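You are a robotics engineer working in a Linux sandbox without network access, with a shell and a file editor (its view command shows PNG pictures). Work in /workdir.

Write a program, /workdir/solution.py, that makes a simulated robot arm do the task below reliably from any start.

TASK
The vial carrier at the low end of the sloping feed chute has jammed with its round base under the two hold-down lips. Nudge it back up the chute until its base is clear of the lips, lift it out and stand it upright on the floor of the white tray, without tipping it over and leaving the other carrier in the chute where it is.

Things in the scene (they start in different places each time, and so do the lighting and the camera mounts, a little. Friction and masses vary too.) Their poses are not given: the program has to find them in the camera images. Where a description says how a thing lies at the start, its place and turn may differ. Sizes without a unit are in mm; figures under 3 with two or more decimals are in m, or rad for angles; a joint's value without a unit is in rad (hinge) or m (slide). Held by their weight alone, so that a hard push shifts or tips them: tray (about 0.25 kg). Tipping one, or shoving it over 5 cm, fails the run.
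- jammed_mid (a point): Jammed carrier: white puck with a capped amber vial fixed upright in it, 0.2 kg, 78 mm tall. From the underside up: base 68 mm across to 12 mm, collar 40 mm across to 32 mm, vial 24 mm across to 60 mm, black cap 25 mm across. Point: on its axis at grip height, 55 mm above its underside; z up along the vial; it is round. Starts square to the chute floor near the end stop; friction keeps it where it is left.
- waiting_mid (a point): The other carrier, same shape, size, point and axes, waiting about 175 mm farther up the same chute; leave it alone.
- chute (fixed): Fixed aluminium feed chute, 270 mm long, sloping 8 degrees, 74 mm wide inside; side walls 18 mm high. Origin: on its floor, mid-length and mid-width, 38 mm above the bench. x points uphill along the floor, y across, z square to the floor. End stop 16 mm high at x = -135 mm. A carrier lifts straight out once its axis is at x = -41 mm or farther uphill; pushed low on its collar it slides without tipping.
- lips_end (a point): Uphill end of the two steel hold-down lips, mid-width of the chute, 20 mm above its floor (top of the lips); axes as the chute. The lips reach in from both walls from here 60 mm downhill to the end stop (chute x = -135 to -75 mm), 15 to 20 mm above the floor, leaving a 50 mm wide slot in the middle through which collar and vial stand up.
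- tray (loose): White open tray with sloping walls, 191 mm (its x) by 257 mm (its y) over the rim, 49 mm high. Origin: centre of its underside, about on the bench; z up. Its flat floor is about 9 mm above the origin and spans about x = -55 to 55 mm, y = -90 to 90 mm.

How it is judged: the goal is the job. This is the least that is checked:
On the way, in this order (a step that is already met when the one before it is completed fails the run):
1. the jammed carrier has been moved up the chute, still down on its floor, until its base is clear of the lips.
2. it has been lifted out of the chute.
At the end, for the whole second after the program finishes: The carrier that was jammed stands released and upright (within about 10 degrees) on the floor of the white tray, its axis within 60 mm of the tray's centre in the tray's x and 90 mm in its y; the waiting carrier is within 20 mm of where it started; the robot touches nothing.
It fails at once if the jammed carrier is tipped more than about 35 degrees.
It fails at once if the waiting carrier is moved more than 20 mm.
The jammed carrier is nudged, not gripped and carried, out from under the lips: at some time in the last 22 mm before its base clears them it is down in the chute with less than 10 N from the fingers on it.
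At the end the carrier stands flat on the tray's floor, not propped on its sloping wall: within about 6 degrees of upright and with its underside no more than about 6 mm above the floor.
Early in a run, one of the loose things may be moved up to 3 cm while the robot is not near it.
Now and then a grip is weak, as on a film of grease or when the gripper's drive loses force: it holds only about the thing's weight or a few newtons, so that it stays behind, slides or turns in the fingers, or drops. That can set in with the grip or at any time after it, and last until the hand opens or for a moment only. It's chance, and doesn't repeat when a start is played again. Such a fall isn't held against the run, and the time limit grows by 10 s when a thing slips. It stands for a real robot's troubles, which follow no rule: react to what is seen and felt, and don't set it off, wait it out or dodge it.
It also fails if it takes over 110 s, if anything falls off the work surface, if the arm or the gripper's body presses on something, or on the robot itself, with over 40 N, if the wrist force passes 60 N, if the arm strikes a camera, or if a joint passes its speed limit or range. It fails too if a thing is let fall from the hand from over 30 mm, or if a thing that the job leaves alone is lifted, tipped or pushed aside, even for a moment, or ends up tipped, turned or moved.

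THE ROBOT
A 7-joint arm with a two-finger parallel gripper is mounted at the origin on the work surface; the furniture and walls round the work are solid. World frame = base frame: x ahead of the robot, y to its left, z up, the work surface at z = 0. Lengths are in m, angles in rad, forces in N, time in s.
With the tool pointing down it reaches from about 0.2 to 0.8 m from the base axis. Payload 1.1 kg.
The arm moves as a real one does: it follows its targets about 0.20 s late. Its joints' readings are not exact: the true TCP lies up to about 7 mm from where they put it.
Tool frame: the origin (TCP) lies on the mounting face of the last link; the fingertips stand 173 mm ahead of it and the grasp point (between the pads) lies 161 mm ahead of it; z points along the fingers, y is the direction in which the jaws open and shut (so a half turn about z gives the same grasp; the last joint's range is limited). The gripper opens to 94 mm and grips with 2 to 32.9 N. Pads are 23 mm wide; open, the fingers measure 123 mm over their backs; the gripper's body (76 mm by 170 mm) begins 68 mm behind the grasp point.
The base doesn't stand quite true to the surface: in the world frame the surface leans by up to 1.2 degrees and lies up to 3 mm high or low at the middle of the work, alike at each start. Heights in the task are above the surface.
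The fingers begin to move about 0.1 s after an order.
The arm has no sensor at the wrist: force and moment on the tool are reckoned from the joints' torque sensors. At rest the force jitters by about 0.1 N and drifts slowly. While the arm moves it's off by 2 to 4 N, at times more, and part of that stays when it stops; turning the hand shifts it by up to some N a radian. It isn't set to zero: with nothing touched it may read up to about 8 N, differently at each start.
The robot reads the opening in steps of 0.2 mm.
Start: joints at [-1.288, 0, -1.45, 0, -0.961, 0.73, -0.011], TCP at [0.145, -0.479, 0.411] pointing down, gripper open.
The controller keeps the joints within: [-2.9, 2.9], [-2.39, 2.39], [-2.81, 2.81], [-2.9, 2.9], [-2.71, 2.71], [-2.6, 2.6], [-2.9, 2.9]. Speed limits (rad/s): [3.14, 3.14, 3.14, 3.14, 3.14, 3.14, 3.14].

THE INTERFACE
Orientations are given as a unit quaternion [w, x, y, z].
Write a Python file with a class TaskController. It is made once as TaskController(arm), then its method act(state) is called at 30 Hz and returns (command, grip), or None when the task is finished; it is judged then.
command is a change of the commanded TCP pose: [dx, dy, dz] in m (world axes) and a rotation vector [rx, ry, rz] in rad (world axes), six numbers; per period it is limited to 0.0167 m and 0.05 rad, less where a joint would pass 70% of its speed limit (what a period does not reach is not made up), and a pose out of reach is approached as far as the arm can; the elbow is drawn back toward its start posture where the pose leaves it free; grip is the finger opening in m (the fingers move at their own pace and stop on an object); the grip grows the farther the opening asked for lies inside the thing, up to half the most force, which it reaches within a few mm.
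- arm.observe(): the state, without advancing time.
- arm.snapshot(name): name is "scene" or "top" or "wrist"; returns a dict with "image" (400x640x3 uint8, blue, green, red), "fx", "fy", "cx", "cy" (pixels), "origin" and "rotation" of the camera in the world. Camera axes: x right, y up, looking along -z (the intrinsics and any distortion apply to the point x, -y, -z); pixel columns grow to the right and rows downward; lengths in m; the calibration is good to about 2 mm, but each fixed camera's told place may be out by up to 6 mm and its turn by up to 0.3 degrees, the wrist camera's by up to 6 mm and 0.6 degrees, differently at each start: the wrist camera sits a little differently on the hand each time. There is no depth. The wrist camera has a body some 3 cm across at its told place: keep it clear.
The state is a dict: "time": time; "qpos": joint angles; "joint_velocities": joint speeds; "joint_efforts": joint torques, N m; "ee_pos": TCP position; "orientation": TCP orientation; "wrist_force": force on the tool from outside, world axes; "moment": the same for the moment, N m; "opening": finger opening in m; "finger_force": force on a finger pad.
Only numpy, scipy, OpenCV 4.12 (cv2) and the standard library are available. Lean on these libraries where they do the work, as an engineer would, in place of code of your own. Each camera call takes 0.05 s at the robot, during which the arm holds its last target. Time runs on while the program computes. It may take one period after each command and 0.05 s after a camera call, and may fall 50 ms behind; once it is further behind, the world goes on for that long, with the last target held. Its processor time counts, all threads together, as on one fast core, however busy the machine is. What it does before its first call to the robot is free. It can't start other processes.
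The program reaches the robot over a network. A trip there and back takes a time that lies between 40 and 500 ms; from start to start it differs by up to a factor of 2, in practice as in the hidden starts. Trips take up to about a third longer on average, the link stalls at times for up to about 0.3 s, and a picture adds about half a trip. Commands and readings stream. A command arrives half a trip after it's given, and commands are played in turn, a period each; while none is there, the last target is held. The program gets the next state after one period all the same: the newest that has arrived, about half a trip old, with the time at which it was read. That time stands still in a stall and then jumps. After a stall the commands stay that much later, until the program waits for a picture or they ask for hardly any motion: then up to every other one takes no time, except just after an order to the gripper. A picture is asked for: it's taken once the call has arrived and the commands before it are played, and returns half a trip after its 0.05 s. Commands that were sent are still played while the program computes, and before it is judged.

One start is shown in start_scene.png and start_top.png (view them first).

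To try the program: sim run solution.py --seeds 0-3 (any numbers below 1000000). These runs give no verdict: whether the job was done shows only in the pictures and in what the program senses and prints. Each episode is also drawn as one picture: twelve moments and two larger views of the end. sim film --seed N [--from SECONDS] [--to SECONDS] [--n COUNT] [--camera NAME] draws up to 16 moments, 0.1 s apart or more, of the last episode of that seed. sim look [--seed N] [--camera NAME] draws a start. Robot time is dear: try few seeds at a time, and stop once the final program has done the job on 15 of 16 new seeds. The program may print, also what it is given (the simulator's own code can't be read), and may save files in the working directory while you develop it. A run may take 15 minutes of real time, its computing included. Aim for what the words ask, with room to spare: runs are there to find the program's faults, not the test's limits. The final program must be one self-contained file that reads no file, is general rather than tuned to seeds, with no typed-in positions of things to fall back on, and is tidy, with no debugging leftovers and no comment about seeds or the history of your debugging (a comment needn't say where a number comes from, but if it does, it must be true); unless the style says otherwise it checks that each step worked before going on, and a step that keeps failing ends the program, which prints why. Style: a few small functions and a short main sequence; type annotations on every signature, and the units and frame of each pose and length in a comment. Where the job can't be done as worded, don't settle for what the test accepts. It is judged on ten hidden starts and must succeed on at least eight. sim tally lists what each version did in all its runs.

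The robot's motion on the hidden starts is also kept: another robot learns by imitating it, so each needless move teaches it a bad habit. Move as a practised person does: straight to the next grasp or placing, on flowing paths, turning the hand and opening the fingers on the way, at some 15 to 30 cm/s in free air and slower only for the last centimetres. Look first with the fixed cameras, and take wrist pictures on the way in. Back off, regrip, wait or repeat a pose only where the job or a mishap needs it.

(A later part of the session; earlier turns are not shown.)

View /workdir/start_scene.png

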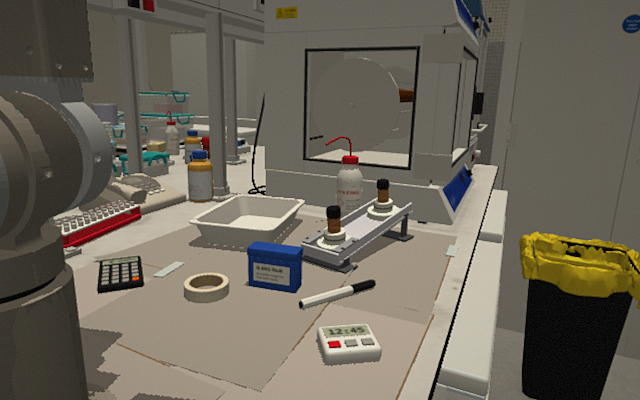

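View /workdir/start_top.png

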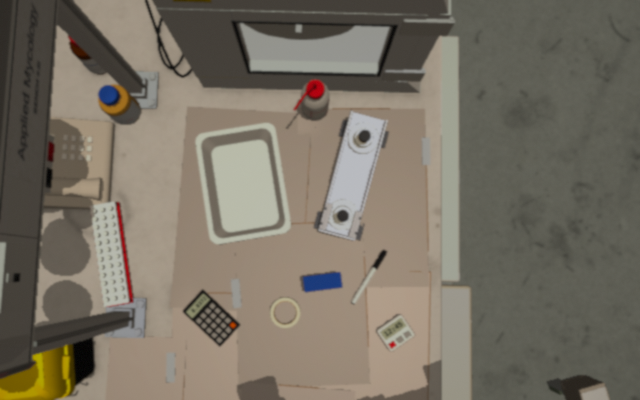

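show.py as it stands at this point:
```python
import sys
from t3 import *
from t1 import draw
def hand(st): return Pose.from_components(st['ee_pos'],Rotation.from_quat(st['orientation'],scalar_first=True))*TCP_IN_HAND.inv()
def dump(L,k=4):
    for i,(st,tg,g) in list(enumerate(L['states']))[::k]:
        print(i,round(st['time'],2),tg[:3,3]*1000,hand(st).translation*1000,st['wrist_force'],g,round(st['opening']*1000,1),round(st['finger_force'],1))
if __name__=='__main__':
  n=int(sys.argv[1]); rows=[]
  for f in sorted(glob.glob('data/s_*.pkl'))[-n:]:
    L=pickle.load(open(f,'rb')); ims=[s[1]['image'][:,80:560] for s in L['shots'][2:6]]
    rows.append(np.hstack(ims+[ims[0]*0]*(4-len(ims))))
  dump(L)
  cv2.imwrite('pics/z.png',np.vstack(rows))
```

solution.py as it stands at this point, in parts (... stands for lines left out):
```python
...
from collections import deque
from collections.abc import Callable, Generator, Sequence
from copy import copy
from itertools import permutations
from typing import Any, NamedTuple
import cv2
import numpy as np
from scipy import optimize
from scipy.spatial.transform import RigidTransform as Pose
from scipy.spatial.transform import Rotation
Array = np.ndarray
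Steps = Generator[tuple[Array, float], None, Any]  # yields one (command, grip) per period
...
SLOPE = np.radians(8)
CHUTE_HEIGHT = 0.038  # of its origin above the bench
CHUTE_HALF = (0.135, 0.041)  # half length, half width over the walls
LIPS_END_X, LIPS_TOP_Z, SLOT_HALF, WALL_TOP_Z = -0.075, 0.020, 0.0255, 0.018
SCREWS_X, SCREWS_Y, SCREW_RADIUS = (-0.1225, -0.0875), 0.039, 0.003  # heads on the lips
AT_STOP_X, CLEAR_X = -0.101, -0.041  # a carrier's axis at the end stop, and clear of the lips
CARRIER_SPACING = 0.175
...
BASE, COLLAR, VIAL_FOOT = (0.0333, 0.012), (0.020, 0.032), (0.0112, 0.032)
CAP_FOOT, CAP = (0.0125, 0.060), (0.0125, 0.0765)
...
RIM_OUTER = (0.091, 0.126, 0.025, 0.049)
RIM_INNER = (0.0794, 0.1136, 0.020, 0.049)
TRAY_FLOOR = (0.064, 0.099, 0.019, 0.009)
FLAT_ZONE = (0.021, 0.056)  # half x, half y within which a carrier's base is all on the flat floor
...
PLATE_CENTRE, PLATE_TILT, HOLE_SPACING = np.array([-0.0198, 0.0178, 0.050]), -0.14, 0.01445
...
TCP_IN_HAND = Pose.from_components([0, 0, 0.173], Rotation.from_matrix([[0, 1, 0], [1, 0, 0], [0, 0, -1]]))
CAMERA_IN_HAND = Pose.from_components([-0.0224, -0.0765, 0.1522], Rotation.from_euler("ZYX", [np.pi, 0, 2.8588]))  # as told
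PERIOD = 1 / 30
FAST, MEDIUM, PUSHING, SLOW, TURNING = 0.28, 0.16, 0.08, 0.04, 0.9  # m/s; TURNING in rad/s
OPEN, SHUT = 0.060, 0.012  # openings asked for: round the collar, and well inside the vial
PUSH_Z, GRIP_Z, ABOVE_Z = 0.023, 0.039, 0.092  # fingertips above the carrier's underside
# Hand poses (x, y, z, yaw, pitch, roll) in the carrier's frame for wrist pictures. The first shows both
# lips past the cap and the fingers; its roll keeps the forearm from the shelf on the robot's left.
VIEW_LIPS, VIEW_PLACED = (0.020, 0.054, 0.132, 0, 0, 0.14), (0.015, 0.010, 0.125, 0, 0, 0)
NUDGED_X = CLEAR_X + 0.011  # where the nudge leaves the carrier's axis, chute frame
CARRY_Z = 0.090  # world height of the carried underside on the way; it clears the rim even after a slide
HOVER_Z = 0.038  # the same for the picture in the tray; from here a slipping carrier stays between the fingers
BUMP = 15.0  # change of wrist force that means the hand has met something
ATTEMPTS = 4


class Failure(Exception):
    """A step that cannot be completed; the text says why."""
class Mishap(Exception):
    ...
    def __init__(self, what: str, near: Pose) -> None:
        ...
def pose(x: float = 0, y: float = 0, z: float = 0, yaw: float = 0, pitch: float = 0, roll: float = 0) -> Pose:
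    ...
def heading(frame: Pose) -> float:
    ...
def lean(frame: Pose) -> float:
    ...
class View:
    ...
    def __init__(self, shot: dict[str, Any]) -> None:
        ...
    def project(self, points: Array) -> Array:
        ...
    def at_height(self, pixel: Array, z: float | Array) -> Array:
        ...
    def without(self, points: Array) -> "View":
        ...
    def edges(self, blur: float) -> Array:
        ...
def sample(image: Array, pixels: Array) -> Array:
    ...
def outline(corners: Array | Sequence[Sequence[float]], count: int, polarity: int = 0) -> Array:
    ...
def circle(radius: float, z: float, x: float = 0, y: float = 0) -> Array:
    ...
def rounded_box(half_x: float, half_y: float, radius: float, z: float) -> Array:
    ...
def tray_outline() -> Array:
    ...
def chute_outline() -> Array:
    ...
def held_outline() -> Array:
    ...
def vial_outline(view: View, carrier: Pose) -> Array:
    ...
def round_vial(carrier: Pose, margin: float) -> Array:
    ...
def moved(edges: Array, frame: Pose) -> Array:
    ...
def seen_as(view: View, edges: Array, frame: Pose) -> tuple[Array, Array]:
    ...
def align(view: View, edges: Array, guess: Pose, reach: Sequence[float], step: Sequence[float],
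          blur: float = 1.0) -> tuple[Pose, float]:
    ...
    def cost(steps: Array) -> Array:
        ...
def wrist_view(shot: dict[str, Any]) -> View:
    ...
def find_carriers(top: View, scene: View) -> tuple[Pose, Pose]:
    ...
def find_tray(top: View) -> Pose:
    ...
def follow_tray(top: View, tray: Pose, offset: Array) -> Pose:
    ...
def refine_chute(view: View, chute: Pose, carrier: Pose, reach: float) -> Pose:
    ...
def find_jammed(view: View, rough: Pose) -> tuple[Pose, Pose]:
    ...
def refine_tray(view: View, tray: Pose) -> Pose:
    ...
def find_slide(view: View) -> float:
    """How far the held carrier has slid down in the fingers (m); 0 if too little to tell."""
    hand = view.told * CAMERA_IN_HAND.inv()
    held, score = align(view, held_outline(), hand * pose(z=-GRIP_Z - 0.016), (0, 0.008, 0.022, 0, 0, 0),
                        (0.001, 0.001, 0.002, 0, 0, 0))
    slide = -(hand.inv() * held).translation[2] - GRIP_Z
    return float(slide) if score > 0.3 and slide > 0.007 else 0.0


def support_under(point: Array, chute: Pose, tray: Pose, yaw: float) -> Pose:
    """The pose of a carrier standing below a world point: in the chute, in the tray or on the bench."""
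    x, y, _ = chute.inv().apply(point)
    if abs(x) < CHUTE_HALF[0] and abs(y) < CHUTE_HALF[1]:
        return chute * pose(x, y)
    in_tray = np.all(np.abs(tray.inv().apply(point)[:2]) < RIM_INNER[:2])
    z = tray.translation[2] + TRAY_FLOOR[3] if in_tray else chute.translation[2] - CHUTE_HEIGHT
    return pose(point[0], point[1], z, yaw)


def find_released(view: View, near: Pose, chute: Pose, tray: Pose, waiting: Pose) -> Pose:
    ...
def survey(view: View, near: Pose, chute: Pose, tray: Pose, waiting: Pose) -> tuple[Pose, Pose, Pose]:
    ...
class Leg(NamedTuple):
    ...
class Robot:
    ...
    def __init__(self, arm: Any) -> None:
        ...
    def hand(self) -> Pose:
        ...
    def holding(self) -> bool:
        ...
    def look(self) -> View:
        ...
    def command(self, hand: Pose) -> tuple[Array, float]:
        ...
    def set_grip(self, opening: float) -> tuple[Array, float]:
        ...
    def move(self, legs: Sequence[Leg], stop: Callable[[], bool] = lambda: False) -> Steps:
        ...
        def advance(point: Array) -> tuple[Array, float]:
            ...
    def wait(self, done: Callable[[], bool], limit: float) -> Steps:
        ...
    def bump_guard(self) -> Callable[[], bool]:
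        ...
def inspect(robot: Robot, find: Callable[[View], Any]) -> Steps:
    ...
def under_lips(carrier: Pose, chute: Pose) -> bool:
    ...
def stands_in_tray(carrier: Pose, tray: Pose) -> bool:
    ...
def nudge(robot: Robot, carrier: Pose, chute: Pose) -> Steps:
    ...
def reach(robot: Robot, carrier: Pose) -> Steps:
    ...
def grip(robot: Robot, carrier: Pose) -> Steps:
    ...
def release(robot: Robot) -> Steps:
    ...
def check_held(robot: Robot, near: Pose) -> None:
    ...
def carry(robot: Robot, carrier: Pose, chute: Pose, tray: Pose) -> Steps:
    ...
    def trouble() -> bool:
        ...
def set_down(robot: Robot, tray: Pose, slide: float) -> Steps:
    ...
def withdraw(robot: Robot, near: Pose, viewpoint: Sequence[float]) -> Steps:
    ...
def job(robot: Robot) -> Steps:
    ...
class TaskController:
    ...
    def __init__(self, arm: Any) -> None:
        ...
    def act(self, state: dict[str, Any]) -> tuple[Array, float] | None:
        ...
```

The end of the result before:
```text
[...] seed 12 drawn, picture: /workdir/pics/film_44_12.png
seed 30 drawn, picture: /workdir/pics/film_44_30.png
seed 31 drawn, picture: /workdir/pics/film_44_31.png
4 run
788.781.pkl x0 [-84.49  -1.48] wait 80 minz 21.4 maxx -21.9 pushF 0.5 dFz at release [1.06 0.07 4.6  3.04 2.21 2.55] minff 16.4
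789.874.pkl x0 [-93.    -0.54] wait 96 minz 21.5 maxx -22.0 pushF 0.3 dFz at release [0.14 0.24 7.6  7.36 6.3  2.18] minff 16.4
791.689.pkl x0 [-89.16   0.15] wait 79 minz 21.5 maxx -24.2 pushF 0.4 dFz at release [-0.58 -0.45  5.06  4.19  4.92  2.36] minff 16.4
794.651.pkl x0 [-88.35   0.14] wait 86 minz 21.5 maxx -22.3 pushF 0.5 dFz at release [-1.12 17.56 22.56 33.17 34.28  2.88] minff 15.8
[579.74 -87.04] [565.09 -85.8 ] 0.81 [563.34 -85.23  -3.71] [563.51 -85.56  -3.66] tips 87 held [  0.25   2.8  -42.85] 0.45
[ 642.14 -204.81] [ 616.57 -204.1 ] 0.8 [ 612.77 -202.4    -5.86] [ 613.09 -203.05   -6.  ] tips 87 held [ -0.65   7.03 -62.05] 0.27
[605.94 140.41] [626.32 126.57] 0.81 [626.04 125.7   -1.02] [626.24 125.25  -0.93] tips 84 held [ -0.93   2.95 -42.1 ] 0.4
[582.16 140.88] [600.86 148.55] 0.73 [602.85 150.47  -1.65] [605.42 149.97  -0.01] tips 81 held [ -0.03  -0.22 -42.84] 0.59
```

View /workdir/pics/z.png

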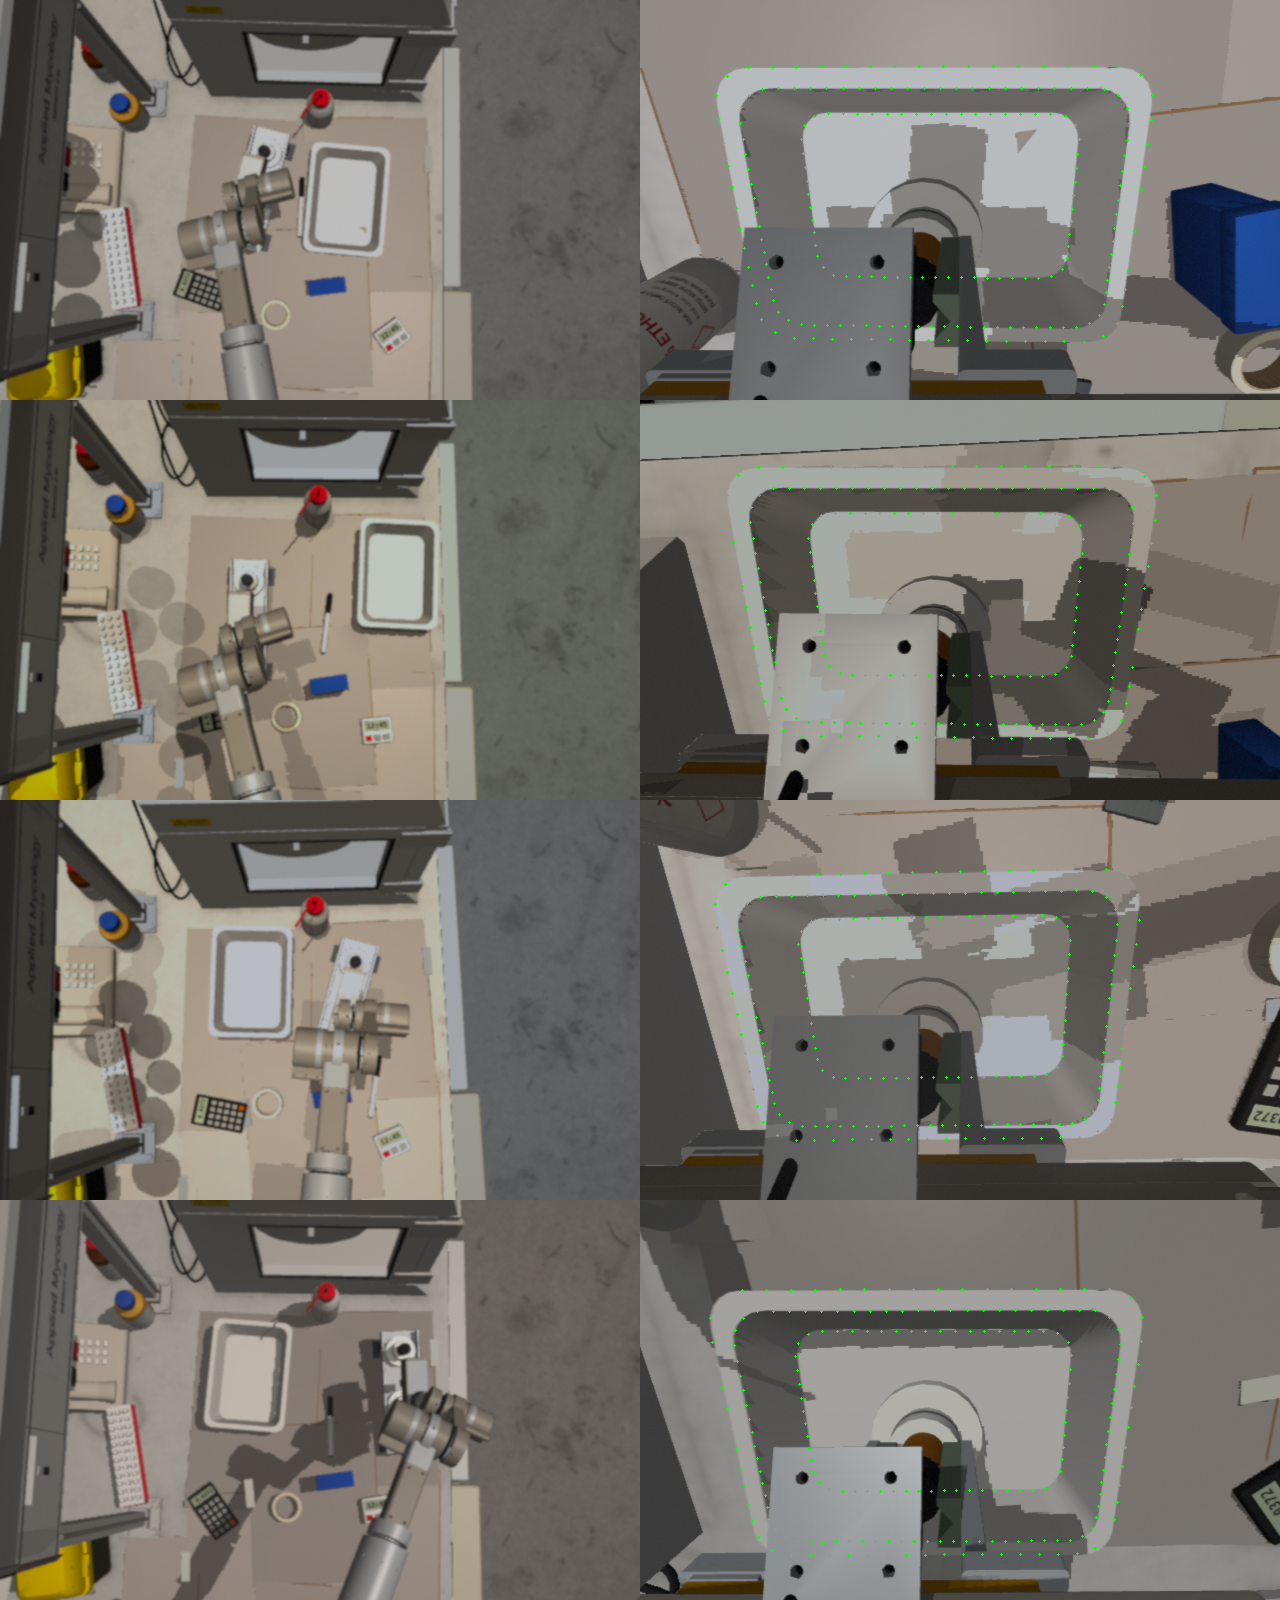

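```bash
cd /workdir; cat > t10.py <<'E'
from show import *
ims=[]
def new():
    n=slice(24,None); m=slice(27,46)
    return np.vstack([outline(circle(*BASE)[n],36),outline(circle(BASE[0],0.001)[n],24),outline(circle(*COLLAR)[n],16,1),outline(circle(.02,GZ[0])[m],20,-1),outline(circle(.02,GZ[1])[m],20,1),outline(circle(*VIAL_FOOT)[28:45],16,-1)])
GZ=(.0155,.0205)
for f in sorted(glob.glob('data/s_*.pkl')):
    L=pickle.load(open(f,'rb')); sh=L['shots']
    for n,d,i in sh[2:]:
        if n=='wrist' and i<len(L['states']) and 0.02<L['states'][i-1][0]['opening']<.03:
            w=wrist_view(d); H=w.told*CAMERA_IN_HAND.inv(); o=[]
            for E in (held_outline(),new()):
                a,sa=al(w,E,H*pose(z=-.040),(0,.004,.002,0,0,0),(.001,.001,.002,0,0,0)); b,sb=al(w,E,H*pose(z=-.062),(0,.008,.014,0,0,0),(.001,.001,.002,0,0,0))
                o+=[P(H.inv()*a)[1:3],round(sa,2),P(H.inv()*b)[1:3],round(sb,2),'|']
            print(f[-11:],*o)
            if f[-11:-4] in('789.874','794.651'): ims.append(draw(w,[(E,a)],6)[900:1600,1300:2200])
    if f[-11:-4]=='794.651':
        r,_=find_carriers(View(sh[0][1]),View(sh[1][1])); w=wrist_view(sh[2][1]); c,ch=find_jammed(w,r); print(P(ch))
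        im=draw(w,[(chute_outline(),ch)],5)[200:1000,400:2200]; L['states']=L['states'][-110:-20]; dump(L,4)
cv2.imwrite('pics/z.png',np.vstack([np.hstack(ims),im]))
E
python3 t10.py
```

View /workdir/pics/z.png

```text
499.624.pkl [  2.24 -43.83] 0.39 [  2.21 -43.76] 0.39 | [  1.17 -37.13] 0.33 [  7.74 -56.32] 0.36 |
499.624.pkl [  2.98 -46.09] 0.39 [  2.98 -46.06] 0.39 | [  2.04 -39.59] 0.32 [  8.12 -57.22] 0.35 |
501.104.pkl [  0.59 -43.51] 0.54 [  0.69 -43.8 ] 0.54 | [  0.98 -43.2 ] 0.45 [  5.31 -54.48] 0.41 |
501.104.pkl [  0.39 -42.06] 0.6 [  0.37 -42.04] 0.6 | [  0.13 -40.42] 0.51 [  0.14 -40.43] 0.51 |
501.405.pkl [  0.99 -41.91] 0.51 [  0.99 -41.86] 0.51 | [  1.06 -41.29] 0.46 [  1.12 -41.56] 0.46 |
501.405.pkl [  0.84 -41.64] 0.5 [  1.08 -42.48] 0.5 | [  0.74 -40.52] 0.44 [  0.78 -40.58] 0.44 |
738.865.pkl [  1.28 -41.37] 0.46 [  1.89 -43.1 ] 0.46 | [  2.03 -43.22] 0.44 [  2.01 -43.14] 0.44 |
739.373.pkl [  3.07 -46.35] 0.59 [  3.05 -46.24] 0.59 | [  2.85 -44.46] 0.51 [  2.87 -44.68] 0.51 |
741.079.pkl [  2.16 -41.48] 0.52 [  2.16 -41.48] 0.52 | [  1.24 -36.51] 0.46 [  7.29 -52.64] 0.35 |
742.117.pkl [  1.1  -33.94] 0.32 [  3.84 -47.81] 0.3 | [  3.11 -35.54] 0.28 [  5.72 -43.37] 0.27 |
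763.487.pkl [  3.93 -41.54] 0.44 [  3.93 -41.57] 0.44 | [  3.66 -39.9 ] 0.38 [  3.75 -40.2 ] 0.38 |
764.594.pkl [  0.62 -42.65] 0.58 [  0.66 -42.75] 0.58 | [  0.32 -40.9 ] 0.49 [  0.35 -40.93] 0.49 |
764.627.pkl [ -1.34 -43.31] 0.61 [ -1.3  -43.51] 0.61 | [ -1.64 -41.  ] 0.5 [ -1.62 -41.11] 0.5 |
951.482.pkl [  0.8  -39.85] 0.46 [  0.75 -39.61] 0.46 | [  0.64 -38.72] 0.42 [  0.68 -38.86] 0.42 |
952.895.pkl [  0.56 -43.02] 0.56 [  0.59 -43.14] 0.56 | [  0.69 -42.01] 0.46 [  0.73 -42.27] 0.46 |
974.127.pkl [  1.62 -45.69] 0.36 [  1.59 -45.82] 0.36 | [ -0.59 -35.19] 0.31 [  3.67 -48.05] 0.31 |
503.028.pkl [ -2.03 -43.48] 0.43 [ -1.2  -47.67] 0.43 | [ -2.38 -41.62] 0.4 [ -1.45 -46.3 ] 0.38 |
503.333.pkl [  1.43 -43.84] 0.56 [  1.43 -43.92] 0.56 | [  1.37 -42.11] 0.46 [  1.36 -42.15] 0.46 |
504.299.pkl [  2.76 -42.27] 0.37 [  8.24 -66.39] 0.35 | [  1.52 -37.06] 0.36 [  8.56 -56.86] 0.27 |
509.105.pkl [  3.79 -48.82] 0.36 [  3.71 -48.5 ] 0.36 | [  1.76 -39.31] 0.33 [  2.86 -43.33] 0.33 |
611.687.pkl [  0.82 -39.13] 0.46 [  0.84 -39.21] 0.46 | [  0.67 -38.  ] 0.42 [  0.67 -38.12] 0.42 |
611.687.pkl [  1.71 -40.  ] 0.46 [  1.81 -40.37] 0.46 | [  1.47 -38.4 ] 0.42 [  1.43 -38.29] 0.42 |
788.781.pkl [  2.72 -42.48] 0.45 [  2.84 -43.15] 0.45 | [  2.72 -41.65] 0.42 [  2.62 -41.34] 0.42 |
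789.874.pkl [  2.12 -38.93] 0.33 [  7.76 -65.5 ] 0.27 | [  2.32 -39.99] 0.31 [  1.69 -37.8 ] 0.32 |
791.689.pkl [  3.02 -42.19] 0.4 [  3.03 -42.24] 0.4 | [  2.79 -40.78] 0.36 [  2.65 -40.47] 0.36 |
794.651.pkl [ -0.23 -42.87] 0.59 [ -0.27 -42.76] 0.59 | [ -0.1  -42.19] 0.5 [ -0.34 -41.41] 0.5 |
[ 571.93 -195.89   34.31    3.12   -8.      0.1 ]
0 8.19 [558.48 -45.35 127.34] [ 530.45 -187.68  124.22] [ 1.44 -4.18  2.58] 0.012 23.9 16.4
4 8.32 [566.36  -9.27 125.79] [ 535.39 -159.49  130.89] [ 1.05 -2.66  1.56] 0.012 23.9 16.4
8 8.46 [574.25  26.8  124.24] [ 541.74 -124.89  132.6 ] [ 2.23 -2.49  0.03] 0.012 23.9 16.4
12 8.6 [582.13  62.87 122.68] [551.35 -87.26 135.55] [ 0.82 -3.74  1.01] 0.012 23.9 16.4
16 8.67 [590.02  98.94 121.13] [555.17 -69.23 134.97] [ 1.11 -1.98  0.99] 0.012 23.9 16.4
20 8.85 [597.16 131.64 117.76] [564.57 -19.59 132.39] [ 0.87 -2.19  0.63] 0.012 23.9 16.4
24 8.98 [600.54 147.1  105.09] [572.14  16.32 130.8 ] [ 1.68 -2.41  1.27] 0.012 23.9 16.4
28 9.1 [600.86 148.55  86.84] [579.42  47.77 129.66] [ 1.66 -3.27  0.62] 0.012 23.9 16.4
32 9.25 [600.86 148.55  77.84] [588.67  87.97 127.99] [ 0.75 -2.05  1.8 ] 0.012 23.9 16.4
36 9.38 [600.86 148.55  76.98] [595.86 117.13 124.24] [ 2.28 -2.02  1.47] 0.012 23.9 16.4
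40 10.13 [601.01 148.71  75.18] [601.39 147.45  78.83] [ 2.   -1.77  2.27] 0.012 23.9 16.4
44 10.18 [601.62 149.34  68.07] [601.31 147.47  78.6 ] [ 1.83 -1.74  2.08] 0.012 23.9 16.4
48 10.38 [602.39 150.15  58.6 ] [601.06 147.51  78.09] [ 1.29 -2.43  1.82] 0.012 24.3 16.5
52 10.47 [602.76 150.53  51.43] [601.12 147.56  77.91] [ 1.88 -2.05  1.87] 0.012 24.3 16.5
56 10.66 [602.79 150.57  46.7 ] [601.54 148.52  73.92] [ 1.04 -2.28  2.45] 0.012 24.3 16.4
60 10.73 [602.79 150.57  44.55] [601.7  148.82  69.86] [ 1.3  -2.45  1.65] 0.012 24.3 16.5
64 10.93 [602.79 150.57  44.35] [602.11 149.64  57.61] [ 0.94 -2.32  1.09] 0.012 24.3 16.4
68 11.03 [602.79 150.57  44.35] [602.13 149.97  55.04] [-4.9  -4.28 23.08] 0.06 24.3 16.4
72 11.21 [602.79 150.57  44.35] [603.29 150.31  54.91] [-8.77 -5.9  33.09] 0.06 24.3 16.4
76 11.32 [602.79 150.57  44.35] [603.77 150.44  54.86] [-9.26 -6.13 35.59] 0.06 24.3 16.4
80 11.43 [602.79 150.57  44.35] [605.94 150.97  52.69] [ 0.37 -3.44  3.57] 0.06 27.6 0.0
84 11.57 [602.79 150.57  46.41] [603.54 150.41  45.44] [ 0.82 -2.96  4.06] 0.06 52.8 0.0
88 11.69 [602.79 150.57  58.99] [603.25 150.34  44.78] [ 0.82 -2.38  4.16] 0.06 59.4 0.0
```

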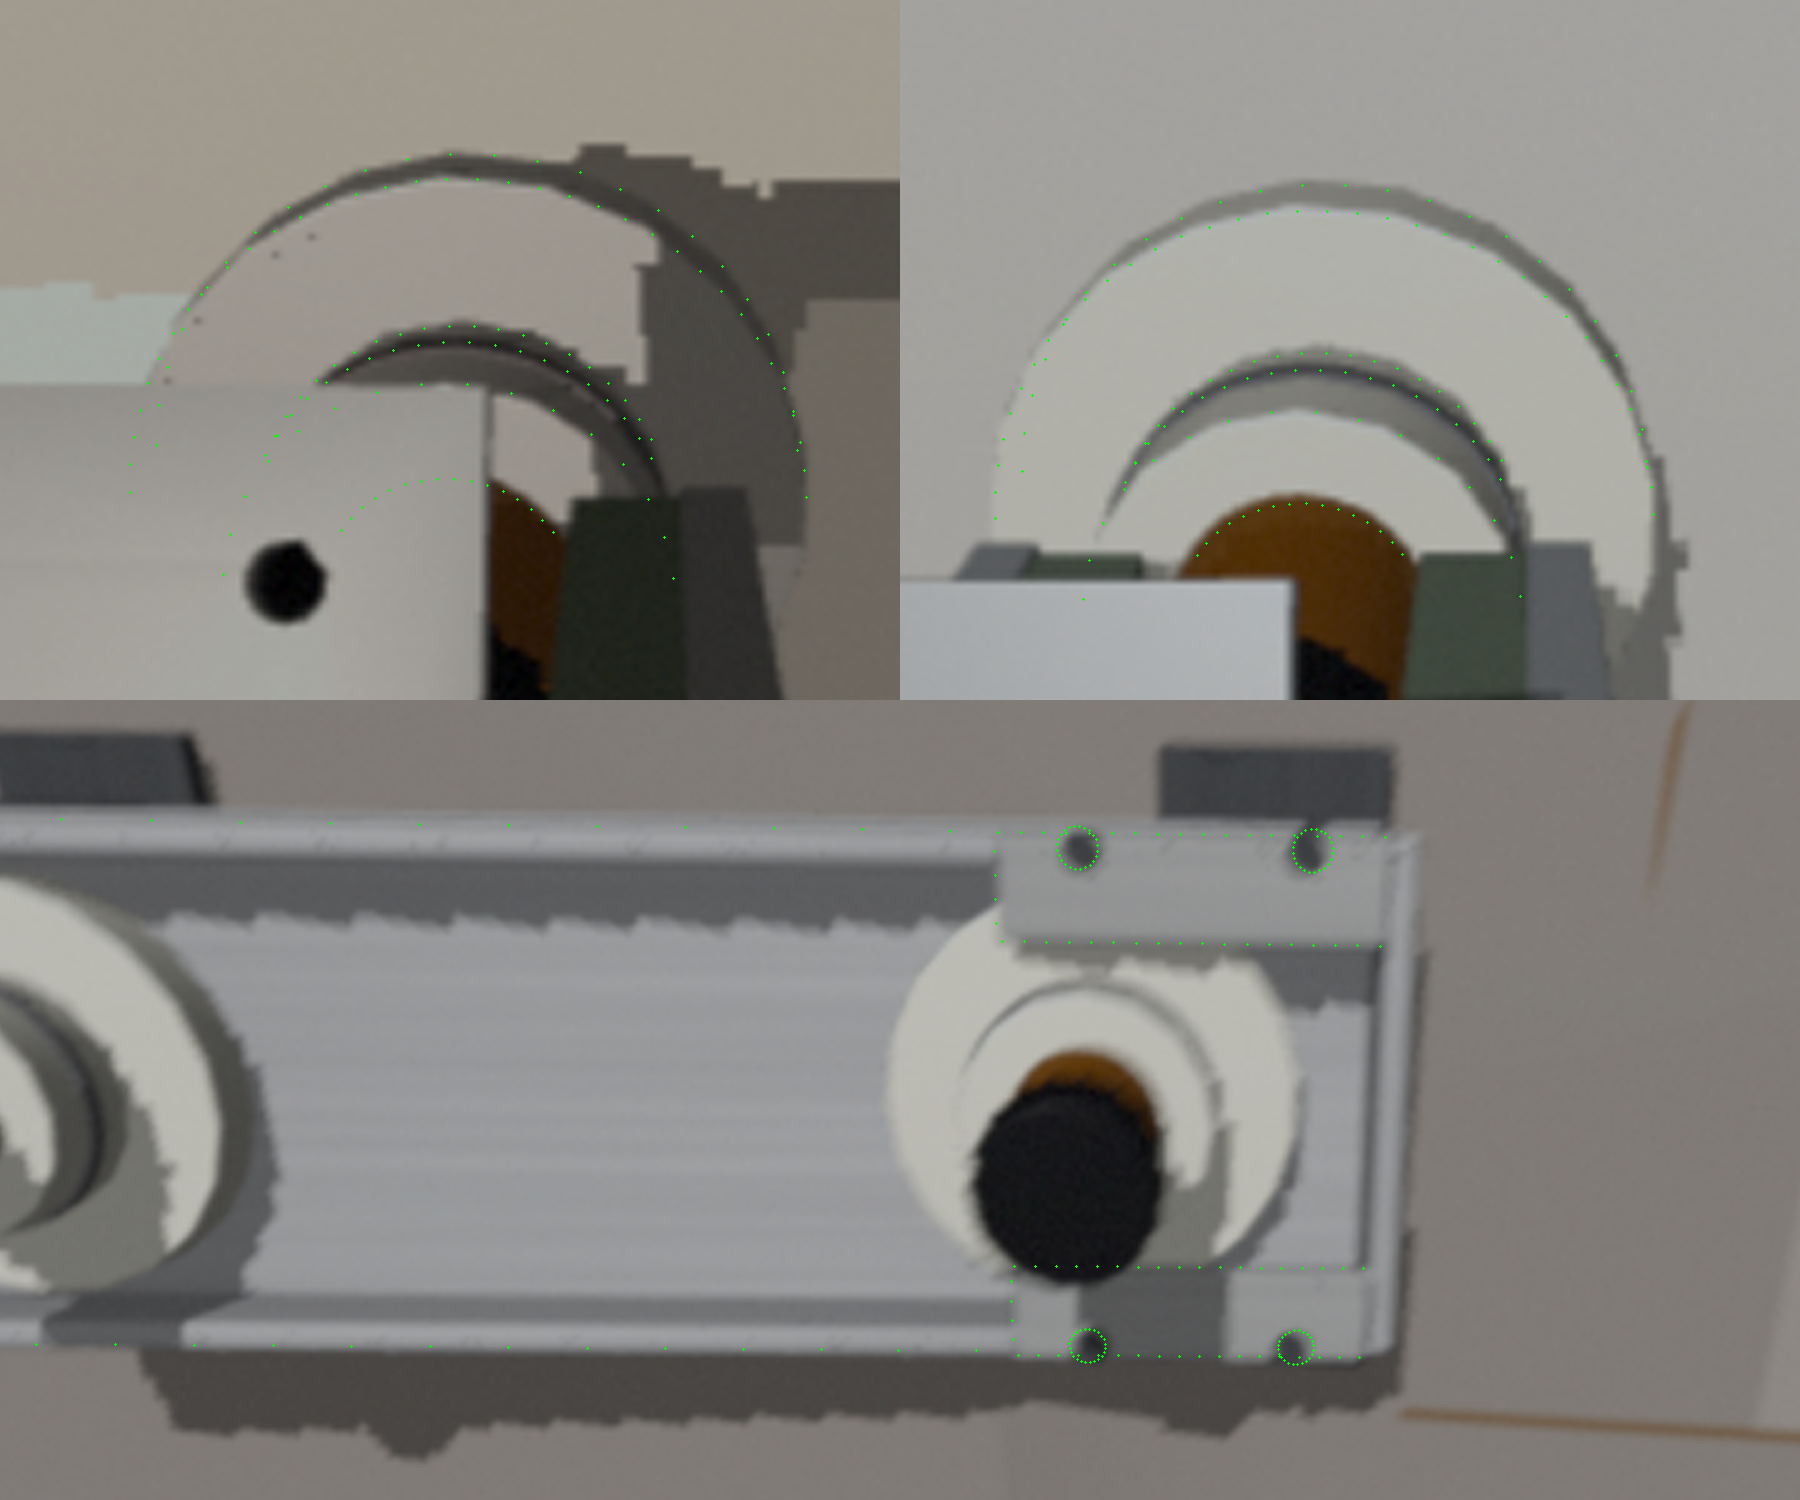

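```bash
cd /workdir; python3 - <<'E'
s=open('solution.py').read()
def rep(a,b):
    global s
    assert s.count(a)==1,a
    s=s.replace(a,b)
a=s.index("    hand = view.told * CAMERA"); b=s.index("def support_under")
s=s[:a]+'''    gripped, edges = view.told * CAMERA_IN_HAND.inv() * pose(z=-GRIP_Z - 0.001), held_outline()
    _, firm_score = align(view, edges, gripped, (0.001, 0.005, 0, 0, 0, 0), (0.001, 0.001, 0, 0, 0, 0))
    slid, score = align(view, edges, gripped * pose(z=-0.018), (0.001, 0.008, 0.018, 0, 0, 0), (0.001, 0.001, 0.002, 0, 0, 0))
    slide = -gripped.inv().apply(slid.translation)[2]
    return float(slide) if slide > 0.005 and score > firm_score + 0.06 else 0.0


'''+s[b:]
rep("HOVER_Z = 0.038","HOVER_Z = 0.033")
open('solution.py','w').write(s)
E
python3 - <<'E'
from show import *
for f in sorted(glob.glob('data/s_*.pkl')):
    L=pickle.load(open(f,'rb')); sh=L['shots']
    for n,d,i in sh[2:]:
        if n=='wrist' and i<len(L['states']) and 0.02<L['states'][i-1][0]['opening']<.03: print(round(find_slide(wrist_view(d))*1000,1),round(S[-1]-S[-2],2),end=' | ')
E
cat > fc.py <<'E'

_g=nudge
def nudge(robot,carrier,chute):
    c=yield from _g(robot,carrier,chute)
    yield from robot.move([Leg(c*pose(z=GRIP_Z+.019),PUSHING,OPEN)])
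    return c*pose(z=.019)
_fs=find_slide
def find_slide(v):
    print('slide',_fs(v)); return 0.0
E
cat solution.py fc.py wrap_tail.py > devc.py; sim run devc.py --seeds 30,31;python3 - <<'E'
from show import *
for f in sorted(glob.glob('data/s_*.pkl'))[-2:]:
    L=pickle.load(open(f,'rb')); L['states']=L['states'][-70:-15]; dump(L,3)
E
```

```text
0.0 0.03 | 0.0 0.06 | 0.0 0.04 | 0.0 0.02 | 0.0 0.01 | 0.0 0.01 | 0.0 0.0 | 6.4 0.12 | 0.0 0.01 | 0.0 0.02 | 0.0 0.0 | 0.0 0.02 | 0.0 0.03 | 0.0 0.0 | 0.0 0.04 | 0.0 0.03 | 0.0 0.02 | 0.0 0.05 | 0.0 0.0 | 0.0 0.04 | 0.0 0.0 | 0.0 0.0 | 0.0 0.02 | 0.0 -0.04 | 0.0 0.01 | 0.0 0.04 | seed 30: ran (14.67 s, 0.47 s of it while the program computed)
  peaks (forces smoothed over 0.04 s; joint_speed as a share of its limit): {'wrist_N': 38.94, 'joint_speed': 0.21}
  printed:
    slide 0.02073391114876686
    Done: the carrier stands upright on the tray's floor.
    /workdir/data/s_1799218925.857.pkl [0.33, 0.82, 0.73, 0.77, 0.8, 0.79, 0.43, 0.46, 0.75, 0.73, 0.77, 0.8, 0.52, 0.51, 0.44, 0.34, 0.62, 0.77, 0.8, 0.58, 0.58, 0.53, 0.88, 0.85, 0.89, 0.88, 0.88]
seed 31: ran (15.5 s, 0.54 s of it while the program computed)
  peaks (forces smoothed over 0.04 s; joint_speed as a share of its limit): {'wrist_N': 31.86, 'joint_speed': 0.3}
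  printed:
    slide 0.016935256887106738
    Done: the carrier stands upright on the tray's floor.
    /workdir/data/s_1799218924.939.pkl [0.33, 0.75, 0.78, 0.8, 0.82, 0.85, 0.51, 0.58, 0.82, 0.8, 0.81, 0.82, 0.32, 0.46, 0.4, 0.25, 0.42, 0.8, 0.82, 0.51, 0.51, 0.47, 0.77, 0.77, 0.79, 0.79, 0.79]
seed 30 drawn, picture: /workdir/pics/film_46_30.png
seed 31 drawn, picture: /workdir/pics/film_46_31.png
2 run
0 10.47 [ 616.46 -204.23   71.98] [ 598.68 -163.46  126.35] [-3.2  -1.61 -0.13] 0.012 24.5 16.4
3 11.24 [ 616.3  -204.14   70.98] [ 617.1  -204.43   74.53] [-2.65 -2.08 -1.14] 0.012 24.5 16.4
6 11.37 [ 615.65 -203.79   66.88] [ 616.84 -204.57   73.77] [-1.99 -2.15 -1.  ] 0.012 24.5 16.4
9 11.47 [ 614.53 -203.2    59.75] [ 616.66 -204.62   73.38] [-1.81 -1.96 -1.1 ] 0.012 24.5 16.4
12 11.54 [ 613.53 -202.66   52.58] [ 616.59 -204.65   73.15] [-1.97 -2.05 -1.05] 0.012 24.5 16.4
15 11.65 [ 613.07 -202.42   47.25] [ 616.52 -204.65   72.72] [-1.99 -2.16 -0.99] 0.012 24.5 16.4
18 11.77 [ 613.   -202.38   43.47] [ 616.36 -204.64   70.63] [-2.56 -1.69 -0.7 ] 0.012 24.5 16.4
21 11.87 [ 613.   -202.38   41.04] [ 615.67 -204.39   65.95] [-2.69 -1.55  0.28] 0.012 24.5 16.4
24 11.97 [ 613.   -202.38   40.2 ] [ 614.45 -204.17   60.36] [-5.58 -2.43 19.93] 0.012 24.5 16.5
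27 12.01 [ 613.   -202.38   40.14] [ 614.51 -204.46   60.28] [-8.31 -0.82 27.19] 0.06 24.5 16.5
30 12.11 [ 613.   -202.38   40.14] [ 616.44 -205.13   59.66] [-9.26 -1.55 31.81] 0.06 24.5 16.5
33 12.26 [ 613.   -202.38   40.14] [ 617.4  -205.5    56.31] [-9.1  -1.96 30.81] 0.06 24.5 16.4
36 12.37 [ 613.   -202.38   40.14] [ 617.4 -205.5   53.7] [-8.85 -2.21 31.27] 0.06 24.5 16.4
39 12.46 [ 613.   -202.38   40.14] [ 617.7  -205.56   52.12] [-1.5  -2.65  3.16] 0.06 25.2 0.0
42 12.57 [ 613.   -202.38   40.42] [ 613.78 -204.19   42.58] [-2.25 -1.99 -0.3 ] 0.06 43.3 0.0
45 12.68 [ 613.   -202.38   44.12] [ 612.6  -203.81   40.22] [-2.66 -2.32  0.12] 0.06 57.5 0.0
48 12.76 [ 613.   -202.38   54.77] [ 612.6  -203.81   40.18] [-2.41 -2.12  0.54] 0.06 59.7 0.0
51 12.82 [ 613.02 -202.37   70.38] [ 612.65 -203.82   40.18] [-2.76 -2.25  0.57] 0.06 59.9 0.0
54 12.97 [ 613.83 -201.88   86.6 ] [ 612.8  -203.87   40.18] [-2.65 -2.2   0.81] 0.06 59.9 0.0
0 9.69 [600.94 148.71  71.98] [598.54 125.74 122.76] [ 0.49 -1.64  2.98] 0.012 24.5 16.4
3 10.38 [601.03 148.82  71.05] [601.67 147.4   74.11] [ 1.51 -2.07  1.81] 0.012 24.5 16.4
6 10.45 [601.42 149.25  67.24] [601.53 147.51  73.8 ] [ 1.83 -2.01  1.51] 0.012 24.5 16.4
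9 10.6 [602.07 149.96  60.77] [601.14 148.12  73.25] [ 1.4  -2.18  1.45] 0.012 24.5 16.4
12 10.67 [602.58 150.52  54.54] [601.07 148.13  73.09] [ 1.22 -2.13  1.67] 0.012 24.5 16.4
15 10.74 [602.75 150.71  49.94] [601.05 148.17  72.96] [ 1.11 -2.15  1.43] 0.012 24.5 16.4
18 10.9 [602.77 150.72  46.58] [601.39 148.46  71.28] [ 1.37 -2.31  1.53] 0.012 24.5 16.4
21 11.0 [602.77 150.72  44.71] [601.82 148.89  67.66] [ 1.23 -2.87  0.87] 0.012 24.5 16.4
24 11.07 [602.77 150.72  44.25] [601.63 149.3   66.77] [-6.27 -5.13 32.35] 0.012 24.5 16.5
27 11.22 [602.77 150.72  44.24] [601.86 149.9   64.95] [-10.37  -5.4   38.58] 0.06 24.5 16.4
30 11.29 [602.77 150.72  44.24] [604.18 150.7   63.05] [-9.55 -4.21 39.88] 0.06 24.5 16.4
33 11.38 [602.77 150.72  44.24] [605.28 151.24  60.59] [-10.08  -4.05  39.14] 0.06 24.5 16.4
36 11.47 [602.77 150.72  44.24] [605.28 151.62  58.46] [-9.64 -4.38 41.21] 0.06 24.5 16.4
39 11.57 [602.77 150.72  44.24] [605.52 151.81  57.21] [-6.66 -3.71 19.76] 0.06 24.8 5.2
42 11.67 [602.77 150.72  44.52] [605.62 151.78  49.29] [-0.43 -3.16  3.74] 0.06 37.1 0.0
45 11.79 [602.77 150.72  48.21] [602.9  151.14  44.62] [ 2.   -1.85  3.95] 0.06 57.0 0.0
48 11.87 [602.77 150.72  58.87] [602.88 151.13  44.52] [ 1.82 -2.32  4.28] 0.06 59.4 0.0
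51 11.97 [602.78 150.74  74.48] [602.87 151.13  44.51] [ 1.9  -2.23  4.11] 0.06 59.9 0.0
54 12.09 [603.6  151.21  90.69] [602.88 151.12  44.53] [ 1.85 -2.32  4.07] 0.06 59.9 0.0
```

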